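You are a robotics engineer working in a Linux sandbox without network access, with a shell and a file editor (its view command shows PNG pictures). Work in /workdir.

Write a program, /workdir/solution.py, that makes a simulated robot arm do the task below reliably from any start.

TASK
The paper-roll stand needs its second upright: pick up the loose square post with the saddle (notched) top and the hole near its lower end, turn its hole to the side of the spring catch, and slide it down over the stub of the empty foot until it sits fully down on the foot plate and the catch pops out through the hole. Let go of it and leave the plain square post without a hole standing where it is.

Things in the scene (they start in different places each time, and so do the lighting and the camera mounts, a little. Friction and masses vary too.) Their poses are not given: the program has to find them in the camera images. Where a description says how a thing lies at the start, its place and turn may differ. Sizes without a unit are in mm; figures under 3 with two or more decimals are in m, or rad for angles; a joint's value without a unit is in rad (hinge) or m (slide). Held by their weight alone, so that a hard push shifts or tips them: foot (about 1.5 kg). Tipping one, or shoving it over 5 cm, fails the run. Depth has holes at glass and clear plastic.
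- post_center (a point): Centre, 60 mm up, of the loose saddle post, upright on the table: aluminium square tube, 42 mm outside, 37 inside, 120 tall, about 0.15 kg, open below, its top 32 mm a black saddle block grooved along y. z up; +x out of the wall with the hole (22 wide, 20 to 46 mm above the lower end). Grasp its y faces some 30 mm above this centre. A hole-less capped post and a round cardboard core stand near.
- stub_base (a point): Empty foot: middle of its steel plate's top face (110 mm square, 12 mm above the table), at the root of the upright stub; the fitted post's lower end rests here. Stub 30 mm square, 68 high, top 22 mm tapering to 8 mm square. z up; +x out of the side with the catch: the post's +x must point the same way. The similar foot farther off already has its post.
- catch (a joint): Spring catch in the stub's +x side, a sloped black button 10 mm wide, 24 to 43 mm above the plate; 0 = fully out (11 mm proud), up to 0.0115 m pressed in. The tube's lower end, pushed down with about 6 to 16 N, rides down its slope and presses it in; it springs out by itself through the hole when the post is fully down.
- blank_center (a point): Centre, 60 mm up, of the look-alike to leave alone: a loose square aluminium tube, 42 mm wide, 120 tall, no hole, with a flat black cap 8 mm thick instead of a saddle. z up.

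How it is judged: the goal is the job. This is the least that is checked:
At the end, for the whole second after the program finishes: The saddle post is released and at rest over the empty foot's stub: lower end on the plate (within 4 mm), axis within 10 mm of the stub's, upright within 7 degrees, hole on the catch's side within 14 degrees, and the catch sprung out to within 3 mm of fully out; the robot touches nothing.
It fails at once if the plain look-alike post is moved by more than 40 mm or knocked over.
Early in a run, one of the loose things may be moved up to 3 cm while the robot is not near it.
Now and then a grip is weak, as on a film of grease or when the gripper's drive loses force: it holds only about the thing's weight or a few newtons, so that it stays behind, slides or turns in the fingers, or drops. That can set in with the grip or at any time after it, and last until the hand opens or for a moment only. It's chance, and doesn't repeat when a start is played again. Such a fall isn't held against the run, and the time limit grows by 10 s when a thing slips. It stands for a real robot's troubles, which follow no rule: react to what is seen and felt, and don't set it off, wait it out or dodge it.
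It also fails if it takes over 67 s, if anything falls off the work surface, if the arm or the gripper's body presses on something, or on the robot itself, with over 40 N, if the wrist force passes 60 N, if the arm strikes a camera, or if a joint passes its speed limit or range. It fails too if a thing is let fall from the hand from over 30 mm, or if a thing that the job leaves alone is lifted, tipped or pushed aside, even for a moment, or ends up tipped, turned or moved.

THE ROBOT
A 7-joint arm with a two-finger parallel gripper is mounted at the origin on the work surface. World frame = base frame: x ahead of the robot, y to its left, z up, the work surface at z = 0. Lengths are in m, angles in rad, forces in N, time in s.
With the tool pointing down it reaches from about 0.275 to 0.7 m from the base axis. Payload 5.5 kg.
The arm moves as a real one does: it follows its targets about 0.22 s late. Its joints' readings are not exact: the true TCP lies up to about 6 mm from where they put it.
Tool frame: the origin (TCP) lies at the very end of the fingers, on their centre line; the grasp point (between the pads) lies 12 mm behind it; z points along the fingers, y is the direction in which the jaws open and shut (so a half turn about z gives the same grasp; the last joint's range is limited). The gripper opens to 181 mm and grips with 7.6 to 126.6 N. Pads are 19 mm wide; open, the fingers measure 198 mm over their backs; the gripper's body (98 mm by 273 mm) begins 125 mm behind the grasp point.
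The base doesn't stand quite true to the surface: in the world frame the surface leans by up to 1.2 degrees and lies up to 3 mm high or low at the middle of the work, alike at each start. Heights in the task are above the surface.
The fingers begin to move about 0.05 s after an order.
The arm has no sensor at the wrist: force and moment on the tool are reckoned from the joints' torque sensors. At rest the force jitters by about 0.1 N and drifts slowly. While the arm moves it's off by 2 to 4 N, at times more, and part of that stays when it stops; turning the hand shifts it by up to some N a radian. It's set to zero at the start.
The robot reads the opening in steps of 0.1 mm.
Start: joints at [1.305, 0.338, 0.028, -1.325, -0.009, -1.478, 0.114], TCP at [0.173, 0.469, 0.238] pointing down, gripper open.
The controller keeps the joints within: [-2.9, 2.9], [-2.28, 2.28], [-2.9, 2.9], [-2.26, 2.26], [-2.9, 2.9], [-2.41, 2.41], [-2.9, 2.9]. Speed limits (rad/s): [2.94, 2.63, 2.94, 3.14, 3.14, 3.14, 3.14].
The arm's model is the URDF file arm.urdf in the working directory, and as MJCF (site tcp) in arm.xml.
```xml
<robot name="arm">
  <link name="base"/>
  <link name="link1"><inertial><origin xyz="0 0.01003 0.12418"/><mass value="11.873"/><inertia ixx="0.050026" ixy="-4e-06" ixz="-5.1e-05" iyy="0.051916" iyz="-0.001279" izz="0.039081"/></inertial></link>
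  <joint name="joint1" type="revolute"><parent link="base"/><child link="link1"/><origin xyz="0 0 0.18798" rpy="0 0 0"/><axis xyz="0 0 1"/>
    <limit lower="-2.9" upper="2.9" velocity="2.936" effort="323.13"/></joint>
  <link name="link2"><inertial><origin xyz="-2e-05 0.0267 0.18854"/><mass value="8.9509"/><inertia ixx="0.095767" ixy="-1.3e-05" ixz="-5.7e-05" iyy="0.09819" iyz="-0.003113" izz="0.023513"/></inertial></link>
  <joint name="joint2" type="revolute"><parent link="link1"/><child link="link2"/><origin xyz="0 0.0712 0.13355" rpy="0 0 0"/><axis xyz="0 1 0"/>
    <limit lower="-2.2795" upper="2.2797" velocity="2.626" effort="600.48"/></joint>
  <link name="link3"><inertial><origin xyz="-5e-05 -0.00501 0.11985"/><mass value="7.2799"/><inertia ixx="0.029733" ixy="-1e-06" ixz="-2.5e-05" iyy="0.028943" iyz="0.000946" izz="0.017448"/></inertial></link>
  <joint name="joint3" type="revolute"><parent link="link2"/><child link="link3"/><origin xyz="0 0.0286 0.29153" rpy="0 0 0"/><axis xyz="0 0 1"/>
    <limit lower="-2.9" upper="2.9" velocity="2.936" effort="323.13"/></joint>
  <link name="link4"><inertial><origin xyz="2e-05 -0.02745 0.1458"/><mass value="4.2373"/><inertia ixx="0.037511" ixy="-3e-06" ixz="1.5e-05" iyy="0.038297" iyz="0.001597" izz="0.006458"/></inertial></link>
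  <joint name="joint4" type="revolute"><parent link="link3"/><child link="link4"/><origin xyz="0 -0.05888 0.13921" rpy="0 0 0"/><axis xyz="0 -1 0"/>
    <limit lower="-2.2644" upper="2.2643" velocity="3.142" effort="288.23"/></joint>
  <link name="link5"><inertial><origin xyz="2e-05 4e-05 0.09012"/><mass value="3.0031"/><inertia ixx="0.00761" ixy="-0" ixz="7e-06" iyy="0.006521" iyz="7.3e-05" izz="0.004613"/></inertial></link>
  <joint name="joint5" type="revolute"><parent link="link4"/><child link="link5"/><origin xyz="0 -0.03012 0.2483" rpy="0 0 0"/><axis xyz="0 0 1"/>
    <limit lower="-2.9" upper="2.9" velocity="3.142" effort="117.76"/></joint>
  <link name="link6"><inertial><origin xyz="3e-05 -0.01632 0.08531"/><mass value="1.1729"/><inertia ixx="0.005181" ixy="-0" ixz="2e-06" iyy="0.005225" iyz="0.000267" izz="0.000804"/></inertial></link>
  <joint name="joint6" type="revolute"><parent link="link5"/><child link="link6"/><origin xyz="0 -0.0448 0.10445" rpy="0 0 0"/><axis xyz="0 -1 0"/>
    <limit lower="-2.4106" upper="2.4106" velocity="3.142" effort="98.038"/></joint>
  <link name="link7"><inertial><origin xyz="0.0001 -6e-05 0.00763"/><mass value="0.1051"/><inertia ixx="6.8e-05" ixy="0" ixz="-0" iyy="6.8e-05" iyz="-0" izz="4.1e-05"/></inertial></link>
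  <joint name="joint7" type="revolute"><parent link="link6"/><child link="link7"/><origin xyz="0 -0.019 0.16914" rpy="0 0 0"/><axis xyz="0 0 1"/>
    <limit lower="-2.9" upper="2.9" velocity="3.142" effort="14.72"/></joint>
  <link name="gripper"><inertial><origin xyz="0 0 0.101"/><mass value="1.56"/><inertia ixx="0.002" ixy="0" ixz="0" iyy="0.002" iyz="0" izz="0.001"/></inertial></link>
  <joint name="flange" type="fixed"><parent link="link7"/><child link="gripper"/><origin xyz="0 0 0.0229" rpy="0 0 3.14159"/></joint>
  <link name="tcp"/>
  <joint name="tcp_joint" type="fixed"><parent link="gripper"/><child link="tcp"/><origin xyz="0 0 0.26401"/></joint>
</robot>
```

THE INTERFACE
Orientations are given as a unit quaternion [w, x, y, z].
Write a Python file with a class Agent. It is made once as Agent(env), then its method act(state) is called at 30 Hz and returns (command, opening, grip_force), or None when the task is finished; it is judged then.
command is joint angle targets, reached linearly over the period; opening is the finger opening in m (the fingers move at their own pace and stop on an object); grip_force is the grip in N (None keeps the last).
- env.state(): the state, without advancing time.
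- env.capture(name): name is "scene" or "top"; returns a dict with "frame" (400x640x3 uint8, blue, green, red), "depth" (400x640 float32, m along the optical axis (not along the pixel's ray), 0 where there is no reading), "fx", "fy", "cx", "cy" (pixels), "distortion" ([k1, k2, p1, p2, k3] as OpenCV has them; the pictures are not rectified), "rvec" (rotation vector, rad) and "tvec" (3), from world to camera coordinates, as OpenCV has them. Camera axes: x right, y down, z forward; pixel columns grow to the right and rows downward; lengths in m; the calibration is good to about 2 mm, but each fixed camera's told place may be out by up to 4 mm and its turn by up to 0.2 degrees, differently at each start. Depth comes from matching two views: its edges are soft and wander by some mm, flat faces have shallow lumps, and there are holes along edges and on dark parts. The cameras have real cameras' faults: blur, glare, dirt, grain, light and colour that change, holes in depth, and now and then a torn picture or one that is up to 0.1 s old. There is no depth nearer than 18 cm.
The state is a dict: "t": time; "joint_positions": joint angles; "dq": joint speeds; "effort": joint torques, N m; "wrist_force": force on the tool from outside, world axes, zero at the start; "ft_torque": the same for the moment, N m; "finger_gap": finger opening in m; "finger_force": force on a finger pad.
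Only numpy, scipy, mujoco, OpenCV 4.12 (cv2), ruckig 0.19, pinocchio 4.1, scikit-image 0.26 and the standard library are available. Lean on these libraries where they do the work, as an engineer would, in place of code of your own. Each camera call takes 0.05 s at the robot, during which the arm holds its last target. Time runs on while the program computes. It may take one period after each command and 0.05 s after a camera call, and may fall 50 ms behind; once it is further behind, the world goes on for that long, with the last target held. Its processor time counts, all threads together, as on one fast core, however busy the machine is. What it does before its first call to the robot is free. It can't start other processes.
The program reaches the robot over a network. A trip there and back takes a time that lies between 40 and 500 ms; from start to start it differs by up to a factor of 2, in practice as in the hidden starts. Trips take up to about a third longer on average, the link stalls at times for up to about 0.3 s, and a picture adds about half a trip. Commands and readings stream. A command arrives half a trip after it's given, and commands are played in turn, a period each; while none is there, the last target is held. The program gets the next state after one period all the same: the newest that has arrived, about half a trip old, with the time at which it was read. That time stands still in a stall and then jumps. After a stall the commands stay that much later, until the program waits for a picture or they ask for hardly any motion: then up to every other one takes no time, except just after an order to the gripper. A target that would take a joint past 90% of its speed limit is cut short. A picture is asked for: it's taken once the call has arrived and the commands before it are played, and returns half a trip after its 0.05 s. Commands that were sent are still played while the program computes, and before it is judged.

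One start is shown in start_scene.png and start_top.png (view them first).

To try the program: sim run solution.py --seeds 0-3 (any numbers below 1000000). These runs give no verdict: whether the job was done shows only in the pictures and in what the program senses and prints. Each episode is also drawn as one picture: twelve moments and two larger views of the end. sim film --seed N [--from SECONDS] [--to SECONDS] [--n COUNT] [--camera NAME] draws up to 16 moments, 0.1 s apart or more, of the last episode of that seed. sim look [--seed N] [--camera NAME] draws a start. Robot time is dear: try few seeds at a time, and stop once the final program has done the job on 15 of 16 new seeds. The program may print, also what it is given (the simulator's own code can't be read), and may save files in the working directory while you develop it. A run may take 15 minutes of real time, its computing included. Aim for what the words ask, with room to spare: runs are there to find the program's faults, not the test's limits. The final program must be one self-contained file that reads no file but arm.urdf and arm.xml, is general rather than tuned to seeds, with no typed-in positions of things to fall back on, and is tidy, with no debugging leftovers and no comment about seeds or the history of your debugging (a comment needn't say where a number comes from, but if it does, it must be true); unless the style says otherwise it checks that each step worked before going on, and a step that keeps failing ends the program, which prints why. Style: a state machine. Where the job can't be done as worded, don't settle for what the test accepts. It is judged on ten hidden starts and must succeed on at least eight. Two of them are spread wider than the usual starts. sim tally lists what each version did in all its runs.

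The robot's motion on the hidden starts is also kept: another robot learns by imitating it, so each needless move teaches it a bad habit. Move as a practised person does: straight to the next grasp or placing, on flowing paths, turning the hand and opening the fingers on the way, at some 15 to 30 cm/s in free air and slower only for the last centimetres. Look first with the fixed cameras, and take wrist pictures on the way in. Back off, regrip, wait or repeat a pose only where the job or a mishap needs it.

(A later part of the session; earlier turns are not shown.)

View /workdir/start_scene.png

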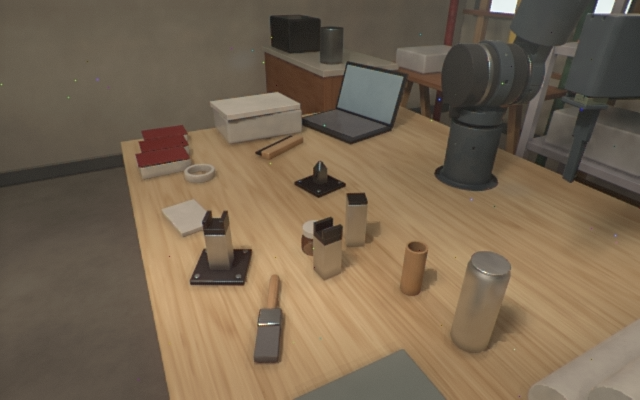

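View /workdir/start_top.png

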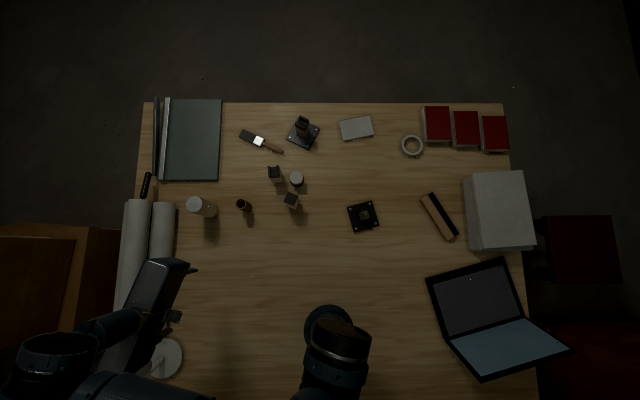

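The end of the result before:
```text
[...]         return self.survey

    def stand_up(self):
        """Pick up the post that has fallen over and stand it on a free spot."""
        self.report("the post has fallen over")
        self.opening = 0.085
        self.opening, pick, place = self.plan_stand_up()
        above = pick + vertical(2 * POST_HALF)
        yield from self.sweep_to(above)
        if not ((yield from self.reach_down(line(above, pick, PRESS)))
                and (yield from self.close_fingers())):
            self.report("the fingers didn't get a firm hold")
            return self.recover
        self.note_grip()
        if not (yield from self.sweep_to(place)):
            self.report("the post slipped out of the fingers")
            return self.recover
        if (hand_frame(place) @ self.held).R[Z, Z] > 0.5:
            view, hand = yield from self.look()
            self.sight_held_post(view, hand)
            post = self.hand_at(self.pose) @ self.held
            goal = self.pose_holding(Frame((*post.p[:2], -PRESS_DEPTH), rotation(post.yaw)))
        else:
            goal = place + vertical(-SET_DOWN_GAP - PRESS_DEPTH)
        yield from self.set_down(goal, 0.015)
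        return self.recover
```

```bash
cd /workdir; PYTHONPATH=dev python - <<'E'
from ed import Ed
with Ed() as e:
    e.rep("""        if short() < 0.012:
            return True
""","""        # A post that has slid down between the pads comes to rest that much early.
        if short() < GROOVE_FLOOR - GRASP_HEIGHT + PRESS_DEPTH:
            return True
""")
    e.cut("    def nearest_turn(","    def within_range",'''    def full_turns(self, pose):
        """The reachable poses that differ from a pose by whole turns of yaw, nearest first."""
        yaw = self.pose[YAW] + wrap(pose[YAW] - self.pose[YAW])
        turns = [np.array([*pose[:3], yaw + k * 2 * np.pi, *pose[PITCH:]]) for k in (0, -1, 1)]
        return [swung for swung in map(self.arm.reach, turns) if swung is not None]

''')
    e.s=e.s.replace("self.nearest_turn(wanted, 2 * np.pi)","self.full_turns(wanted)")
    e.rep("self.nearest_turn(self.pose_holding(hover, plumb_hand), 2 * np.pi)","self.full_turns(self.pose_holding(hover, plumb_hand))")
    e.rep("""            if (yield from self.wait_for(
                    lambda: self.gripping() and self.state["finger_force"] > 0.7 * GRIP_FORCE, 0.3)):
""","""            if (yield from self.wait_for(self.gripping_firmly, 0.3)):
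""")
    e.rep("    def close_fingers(",'''    def gripping_firmly(self):
        return self.gripping() and self.state["finger_force"] > 0.7 * GRIP_FORCE

    def close_fingers(''')
    e.rep("                drawback = 10 * (quarter % 2) + 5000 * crowding + 60 * abs(sideways) + 8 * (1 - share)","                drawback = (10 * (quarter % 2) + 5000 * crowding\n                            + 60 * abs(sideways) + 8 * (1 - share))")
    e.rep("    def grasp(self):\n",'    def grasp(self):\n        """Lower the fingers beside the post and close them."""\n')
    e.rep("    def note_clutter(self, views, below):\n",'    def note_clutter(self, views, below):\n        """Add what is seen of the other things to the points that the hand keeps clear of."""\n')
E
sim run solution.py --seeds 100-107 | grep -v printed: | sed 's/peaks (.*): //'
```

```text
seed 100: ran (15.47 s, 0.23 s of it while the program computed)
  {'wrist_N': 22.39, 'joint_speed': 0.44}
     14.0 s: the post is seated, its hole at the catch
seed 101: ran (14.97 s, 0.26 s of it while the program computed)
  {'wrist_N': 23.09, 'joint_speed': 0.22}
     13.6 s: the post is seated, its hole at the catch
seed 102: ran (21.01 s, 0.38 s of it while the program computed)
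  {'wrist_N': 20.99, 'joint_speed': 0.43}
      7.9 s: the post slipped out of the fingers
     19.6 s: the post is seated, its hole at the catch
seed 103: ran (16.23 s, 0.23 s of it while the program computed)
  {'wrist_N': 21.55, 'joint_speed': 0.65}
     14.8 s: the post is seated, its hole at the catch
seed 104: ran (15.21 s, 0.16 s of it while the program computed)
  {'wrist_N': 20.98, 'joint_speed': 0.42}
     13.8 s: the post is seated, its hole at the catch
seed 105: ran (15.57 s, 0.19 s of it while the program computed)
  {'wrist_N': 22.3, 'joint_speed': 0.18}
     14.1 s: the post is seated, its hole at the catch
seed 106: ran (15.1 s, 0.27 s of it while the program computed)
  {'wrist_N': 21.12, 'joint_speed': 0.28}
     13.7 s: the post is seated, its hole at the catch
seed 107: ran (13.99 s, 0.14 s of it while the program computed)
  {'wrist_N': 17.53, 'joint_speed': 0.58}
     12.6 s: the post is seated, its hole at the catch
seed 100 drawn, picture: /workdir/pics/film_82_100.png
seed 101 drawn, picture: /workdir/pics/film_82_101.png
seed 102 drawn, picture: /workdir/pics/film_82_102.png
seed 103 drawn, picture: /workdir/pics/film_82_103.png
seed 104 drawn, picture: /workdir/pics/film_82_104.png
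seed 105 drawn, picture: /workdir/pics/film_82_105.png
seed 106 drawn, picture: /workdir/pics/film_82_106.png
seed 107 drawn, picture: /workdir/pics/film_82_107.png
8 run
```

```bash
cd /workdir; cat > dev/ends.py <<'E'
import sys,glob,cv2,numpy as np
ims=[]
for s in sys.argv[1:]:
    import os
    f=max(glob.glob(f'pics/film_*_{s}.png'),key=os.path.getmtime); a=cv2.imread(f)
    im=cv2.resize(a[800:1050,700:1080],None,fx=1.35,fy=1.35,interpolation=2); im=(255*(im/255.)**.75).astype(np.uint8); cv2.putText(im,s,(5,20),0,.7,(0,255,0),2); ims.append(im)
cv2.imwrite('pics/g.png',np.vstack([np.hstack(ims[i:i+4]) for i in range(0,len(ims),4)]))
E
python dev/ends.py 100 101 102 103 104 105 106 107
```

View /workdir/pics/g.png

View /workdir/pics/film_82_102.png

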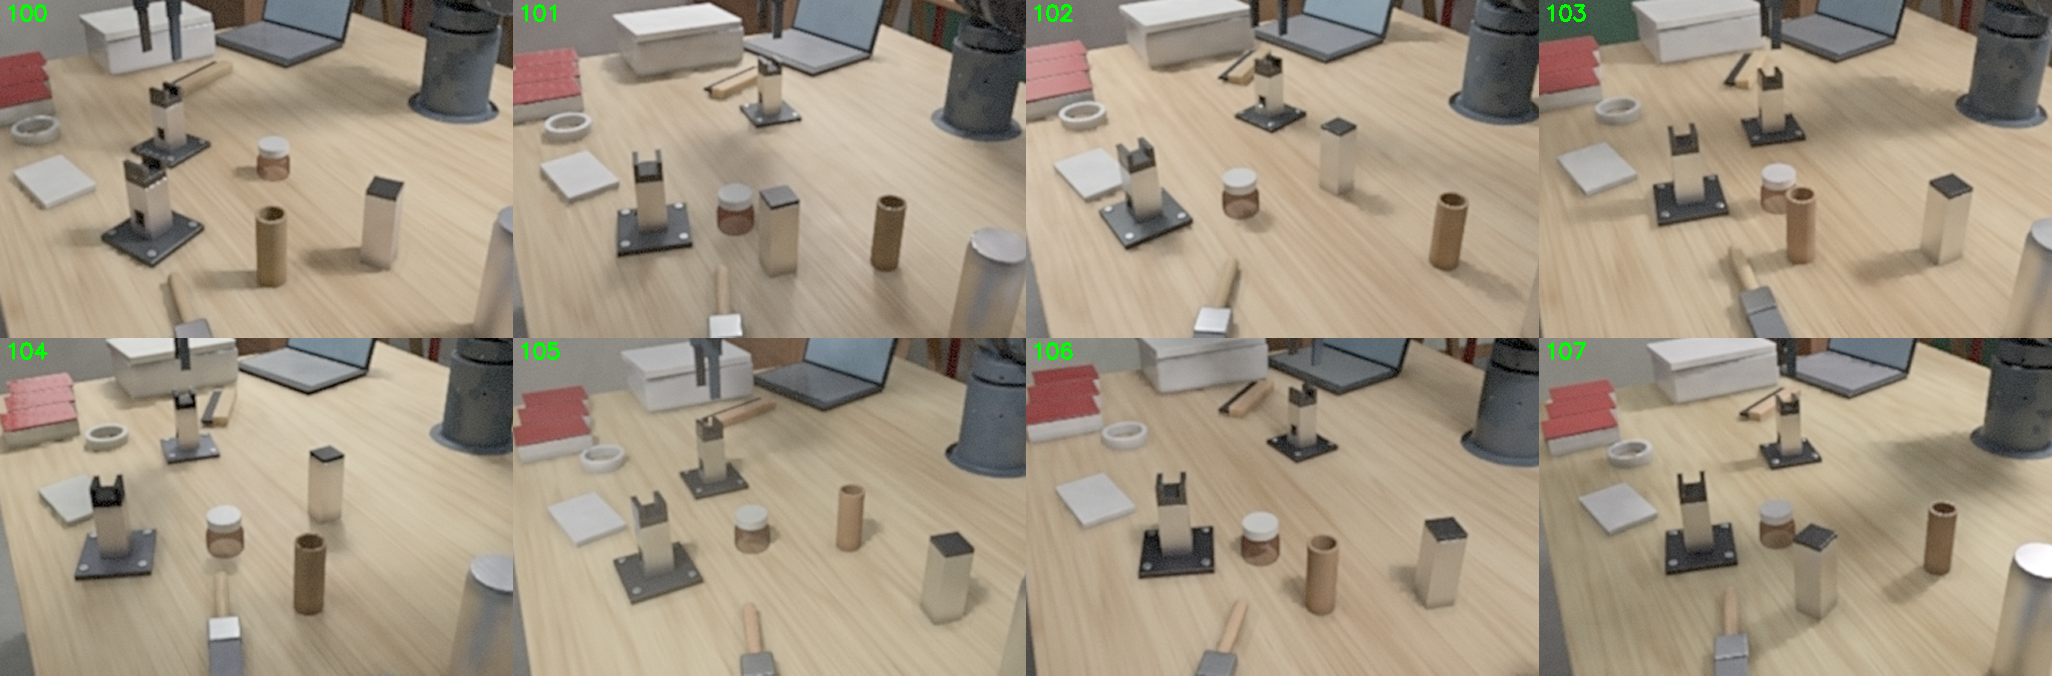

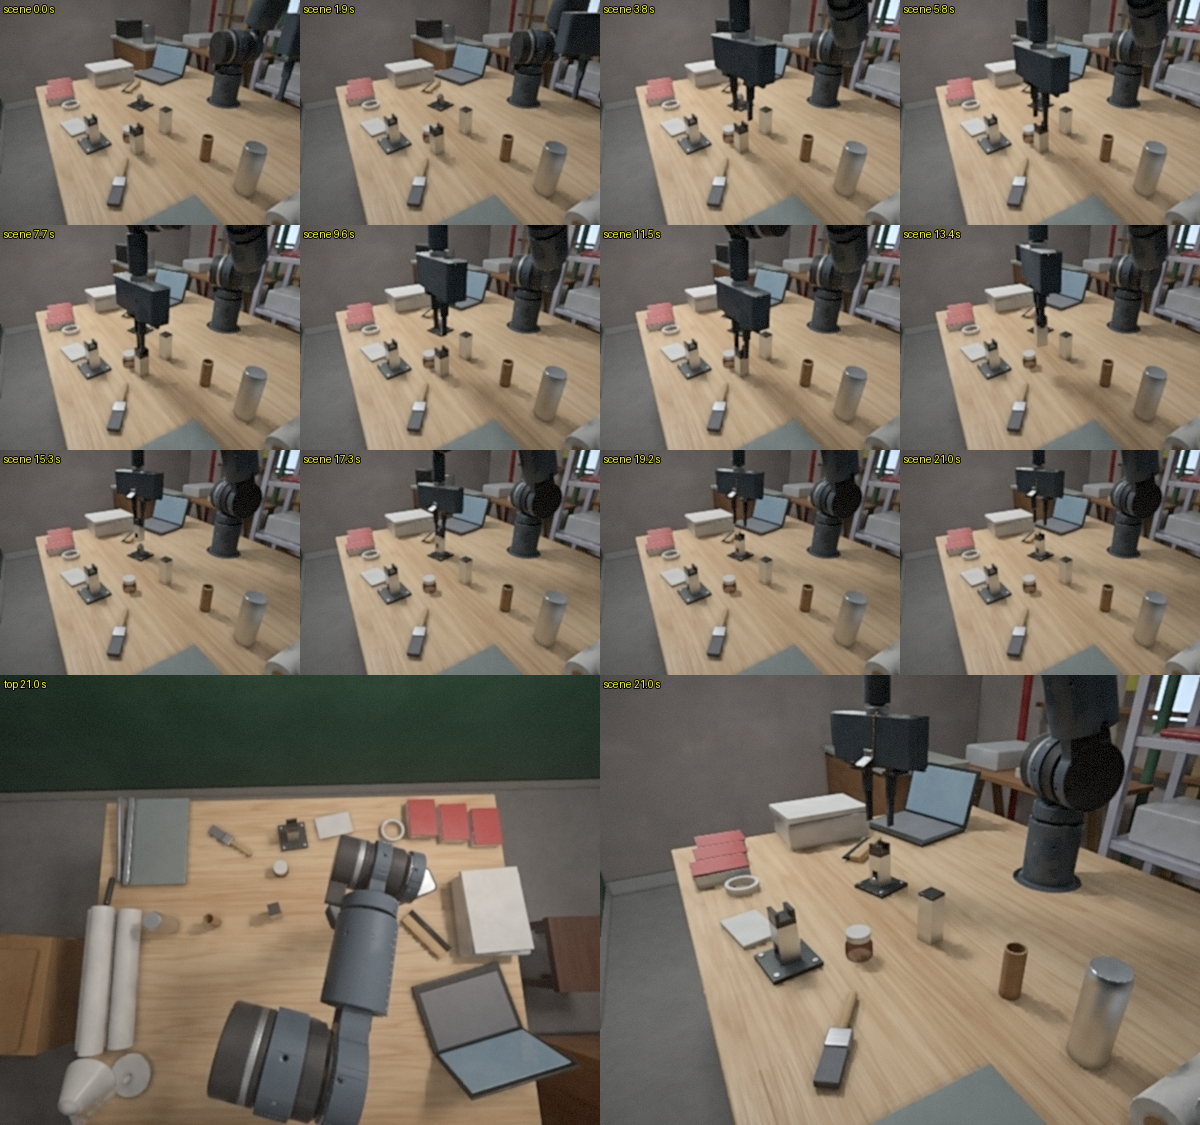

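```bash
cd /workdir; sim run solution.py --seeds 108-115 | grep -v -e printed: -e drawn | sed 's/peaks (.*): //'; sim tally | tail -3; sed -i 's/a\[800:1050,700:1080\],None,fx=1.35,fy=1.35/a[815:945,770:940],None,fx=2.9,fy=2.9/' dev/ends.py; python dev/ends.py $(seq 100 115)
```

View /workdir/pics/g.png

```text
seed 108: ran (14.75 s, 0.23 s of it while the program computed)
  {'wrist_N': 20.36, 'joint_speed': 0.4}
     13.3 s: the post is seated, its hole at the catch
seed 109: ran (16.92 s, 0.28 s of it while the program computed)
  {'wrist_N': 19.27, 'joint_speed': 0.52}
      8.6 s: turning the hole to the catch
     15.5 s: the post is seated, its hole at the catch
seed 110: ran (15.54 s, 0.29 s of it while the program computed)
  {'wrist_N': 20.57, 'joint_speed': 0.43}
     14.1 s: the post is seated, its hole at the catch
seed 111: ran (14.31 s, 0.28 s of it while the program computed)
  {'wrist_N': 18.4, 'joint_speed': 0.45}
     12.9 s: the post is seated, its hole at the catch
seed 112: ran (15.41 s, 0.19 s of it while the program computed)
  {'wrist_N': 20.05, 'joint_speed': 0.26}
     13.9 s: the post is seated, its hole at the catch
seed 113: ran (15.0 s, 0.17 s of it while the program computed)
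  {'wrist_N': 19.68, 'joint_speed': 0.33}
     13.6 s: the post is seated, its hole at the catch
seed 114: ran (14.82 s, 0.25 s of it while the program computed)
  {'wrist_N': 19.48, 'joint_speed': 0.54}
     13.4 s: the post is seated, its hole at the catch
seed 115: ran (16.47 s, 0.28 s of it while the program computed)
  {'wrist_N': 21.45, 'joint_speed': 0.22}
     15.0 s: the post is seated, its hole at the catch
8 run
version 9, dev/mis.py: 8 runs, on seeds 37-40; peak wrist force 68 N, highest fall 4 mm, largest shift of a thing to be left alone 0 mm
version 10, dev/tip.py: 8 runs, on seeds 41-45; peak wrist force 24 N, highest fall 11 mm, largest shift of a thing to be left alone 0 mm
version 11, solution.py as it stands: 16 runs, on seeds 100-115; peak wrist force 23 N, highest fall 0 mm, largest shift of a thing to be left alone 0 mm
```

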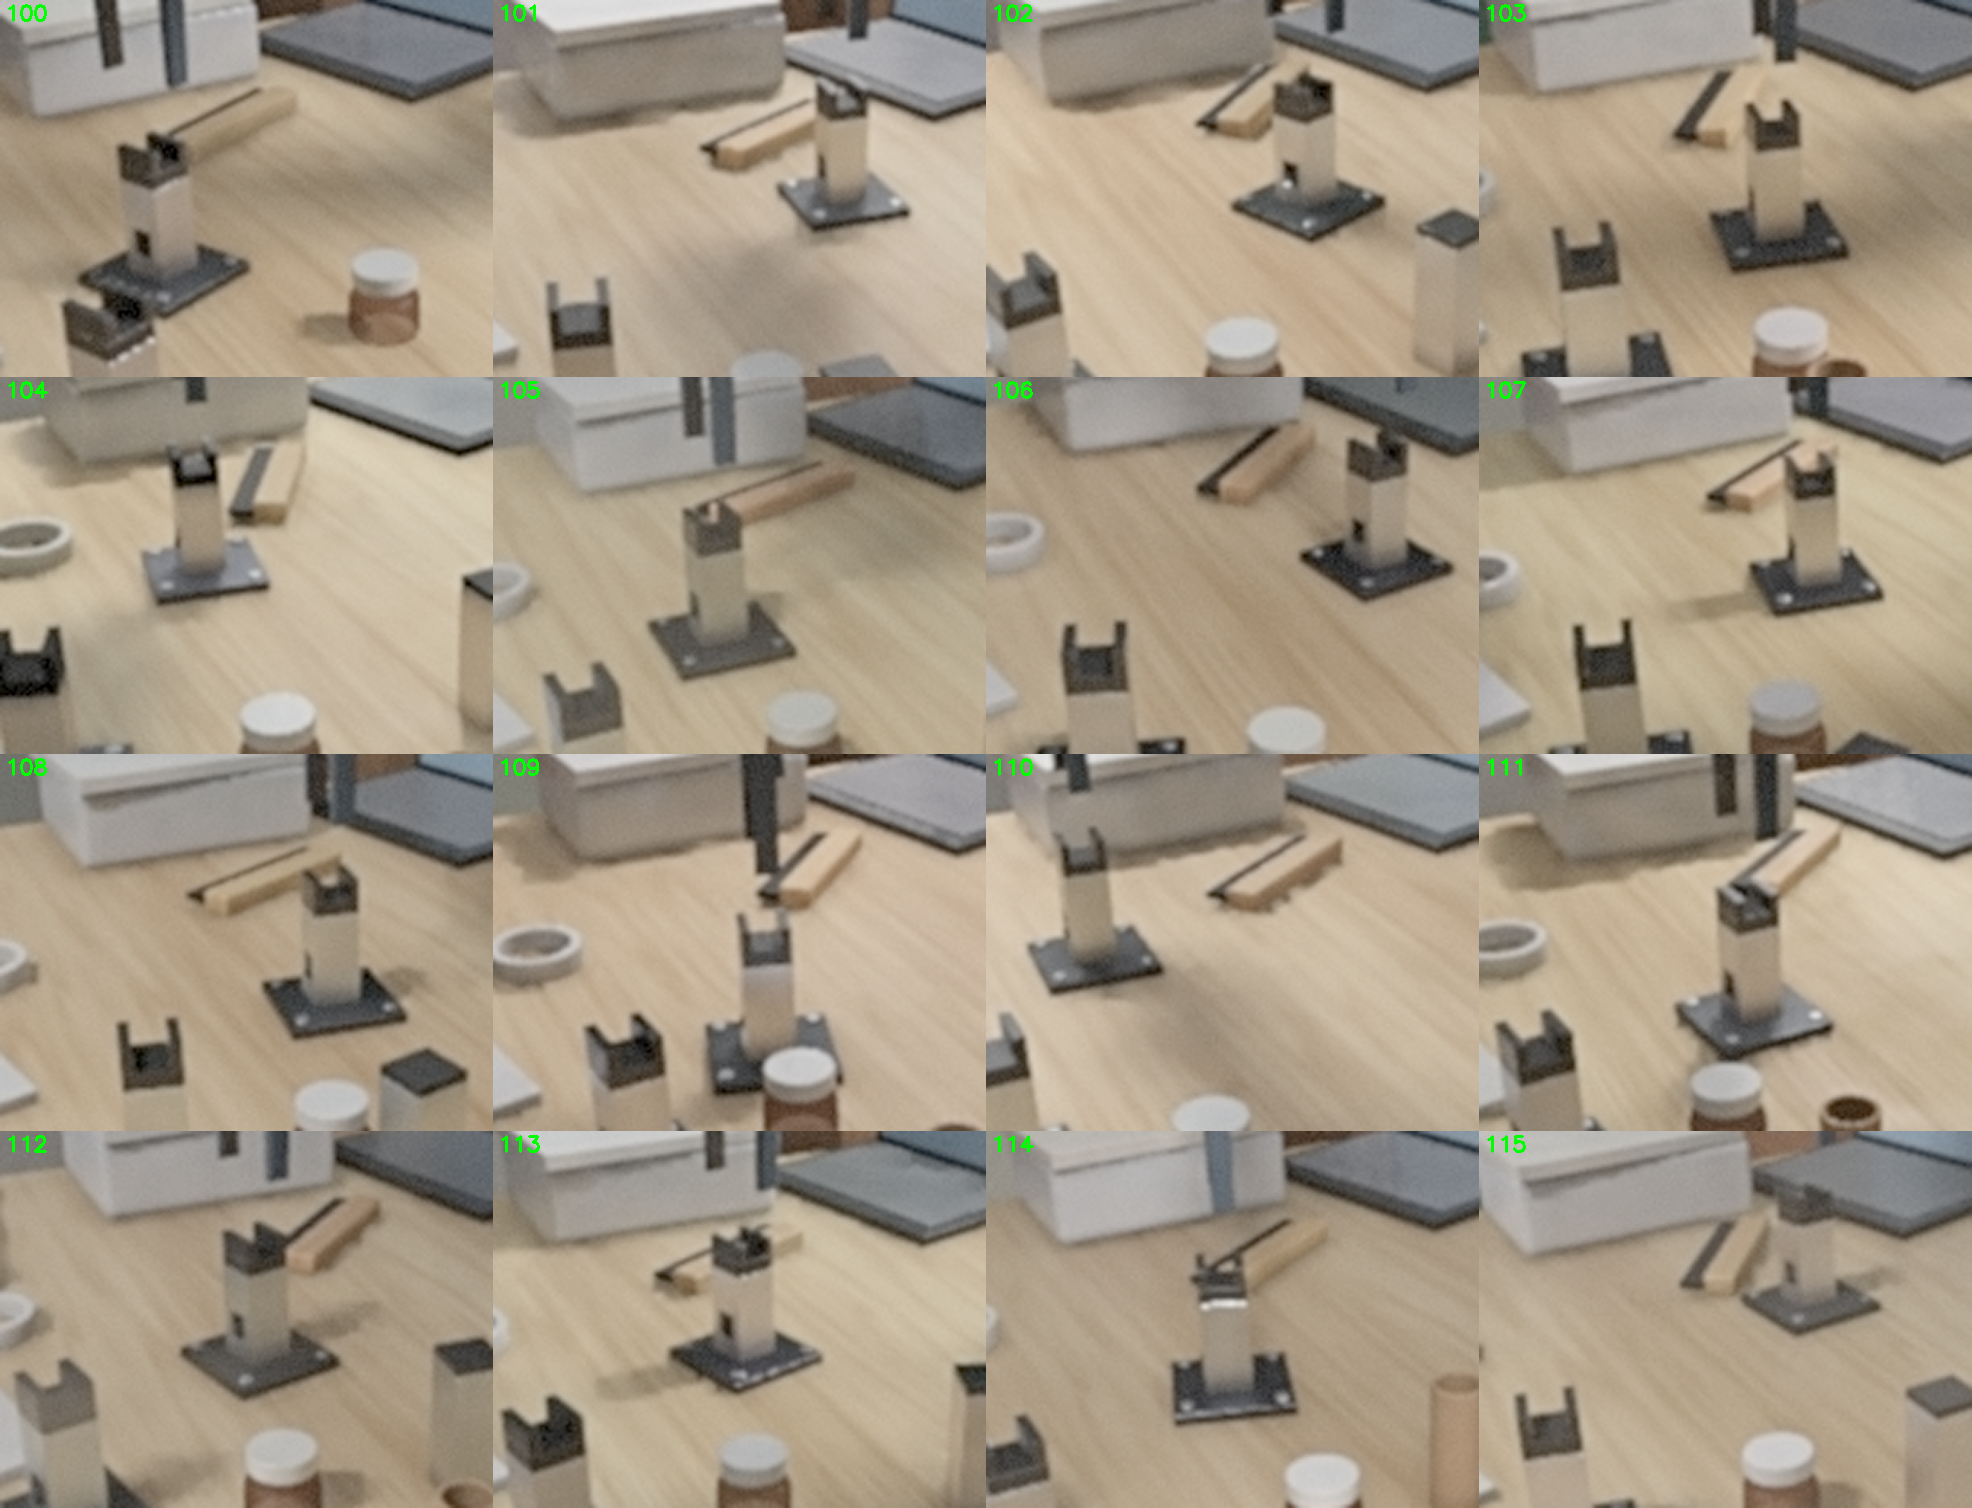

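```bash
cd /workdir; python - <<'E'
import ast,re
s=open('solution.py').read(); t=ast.parse(s)
names={n.name for n in ast.walk(t) if isinstance(n,(ast.FunctionDef,ast.ClassDef))}|{n.id for n in ast.walk(t) if isinstance(n,ast.Name) and n.id.isupper()}|{(a.asname or a.name) for n in ast.walk(t) if isinstance(n,(ast.Import,ast.ImportFrom)) for a in n.names}
print('used once:',[n for n in names if len(re.findall(r'\b'+re.escape(n)+r'\b',s))<2])
print('long:',[i+1 for i,l in enumerate(s.split('\n')) if len(l)>100], 'lines',s.count('\n'))
print(re.findall(r'.*(?:seed|open\(|pickle|debug).*',s))
E
sed -n 1,68p solution.py
```

```text
used once: ['__matmul__', 'act']
long: [] lines 1318
['            seed = [bearing, 0.5, 0, -1.3, 0, -1.35, bearing - pose[YAW]]', '            if abs(seed[6]) > JOINT_RANGE[6] + 1:', '            if self.solve(swung, seed, margin=0.1)[1]:']
"""Fit the loose saddle post over the stub of the empty foot, its hole on the catch's side.

The program is a state machine (class Agent). A run without mishap goes

    survey -> approach -> align -> grasp -> carry -> aim -> insert -> release

and recover, withdraw and stand_up deal with slips and drops.

Everything is reckoned in the surface frame: the scene camera's picture of the world, levelled
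so that the work surface is z = 0. The hand and the post in it are measured in the same pictures
as their goals, which cancels most of the error of the camera mount and of the joint readings.
"""
from collections import Counter
from itertools import islice, product

import cv2
import mujoco
import numpy as np
import ruckig
from scipy import ndimage
from scipy.optimize import least_squares
from scipy.spatial import cKDTree
from scipy.spatial.transform import Rotation

cv2.setNumThreads(1)

# The parts (m). The foot's heights are above the work surface.
POST_HALF, POST_HEIGHT = 0.021, 0.120
GROOVE_HALF, GROOVE_FLOOR = 0.012, 0.102
PLATE_HALF, PLATE_TOP = 0.055, 0.012
STUB_HALF, STUB_TOP = 0.015, 0.080
TAPER_START, TAPER_SLOPE = 0.058, 0.5
CATCH_HALF, CATCH_PROUD, CATCH_BOTTOM, CATCH_TOP = 0.005, 0.011, 0.036, 0.055

# The robot.
DT = 1 / 30
JOINT_RANGE = np.array([2.9, 2.28, 2.9, 2.26, 2.9, 2.41, 2.9])
JOINT_STEP = 0.7 * DT * np.array([2.94, 2.63, 2.94, 3.14, 3.14, 3.14, 3.14])
SHOULDER_HEIGHT, WRIST_LENGTH = 0.3215, 0.456
ARM_LENGTH = 0.779      # shoulder to wrist with the elbow nearly straight
SHOULDER_OFFSET, FOREARM_OFFSET = 0.0998, 0.1528    # sideways, before and after joint 3
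FINGER_HALF_WIDTH, FINGER_THICKNESS, FINGER_LENGTH = 0.0095, 0.0095, 0.078
PAD_CENTRE = np.array([0, 0, 0.012])

# How the job is done.
GRIP_FORCE = 18.0       # carries the push on the catch, yet slides before the wrist is overloaded
SEATING_GRIP = 11.0     # for the last centimetre: the pads slide at about twice this force
GRASP_HEIGHT = 0.078    # fingertips above the post's lower end
LOOK_GAP = 0.011        # fingertips above the post's top for the last look before grasping
HOVER_GAP = 0.016       # post's lower end above the stub's tip for the look before inserting
SET_DOWN_GAP = 0.035    # post above the surface for the look before it is stood up again
PASS_GAP = 0.028        # room kept above things that are passed over
PRESS_DEPTH = 0.0025    # how far the post is ordered past the face it is to rest on
SEAT_TOLERANCE = 0.0035
BLOCKED_FORCE = 27.0
RELEASE_OPENING = 0.066
TRAVEL = (0.27, 0.65)   # speed (m/s) and acceleration (m/s^2)
DESCEND = (0.15, 0.45)
CORRECT = (0.10, 0.25)
PRESS = (0.08, 0.14)
TURN = (1.7, 3.5)       # rad/s and rad/s^2
SETTLE_TIME = 0.27      # the arm trails its targets
RIM_EROSION = 0.0065    # soft depth edges hide this much of a raised post's lower end
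GOOD_FIT = 0.6          # largest mean robust cost of a shape fit that is believed
MAX_VISITS = 6          # a state entered more often than this ends the program

# A hand pose is an array: TCP position, yaw and pitch about the jaw axis in the surface frame,
# and the angle of joint 3, which swings the elbow.
```

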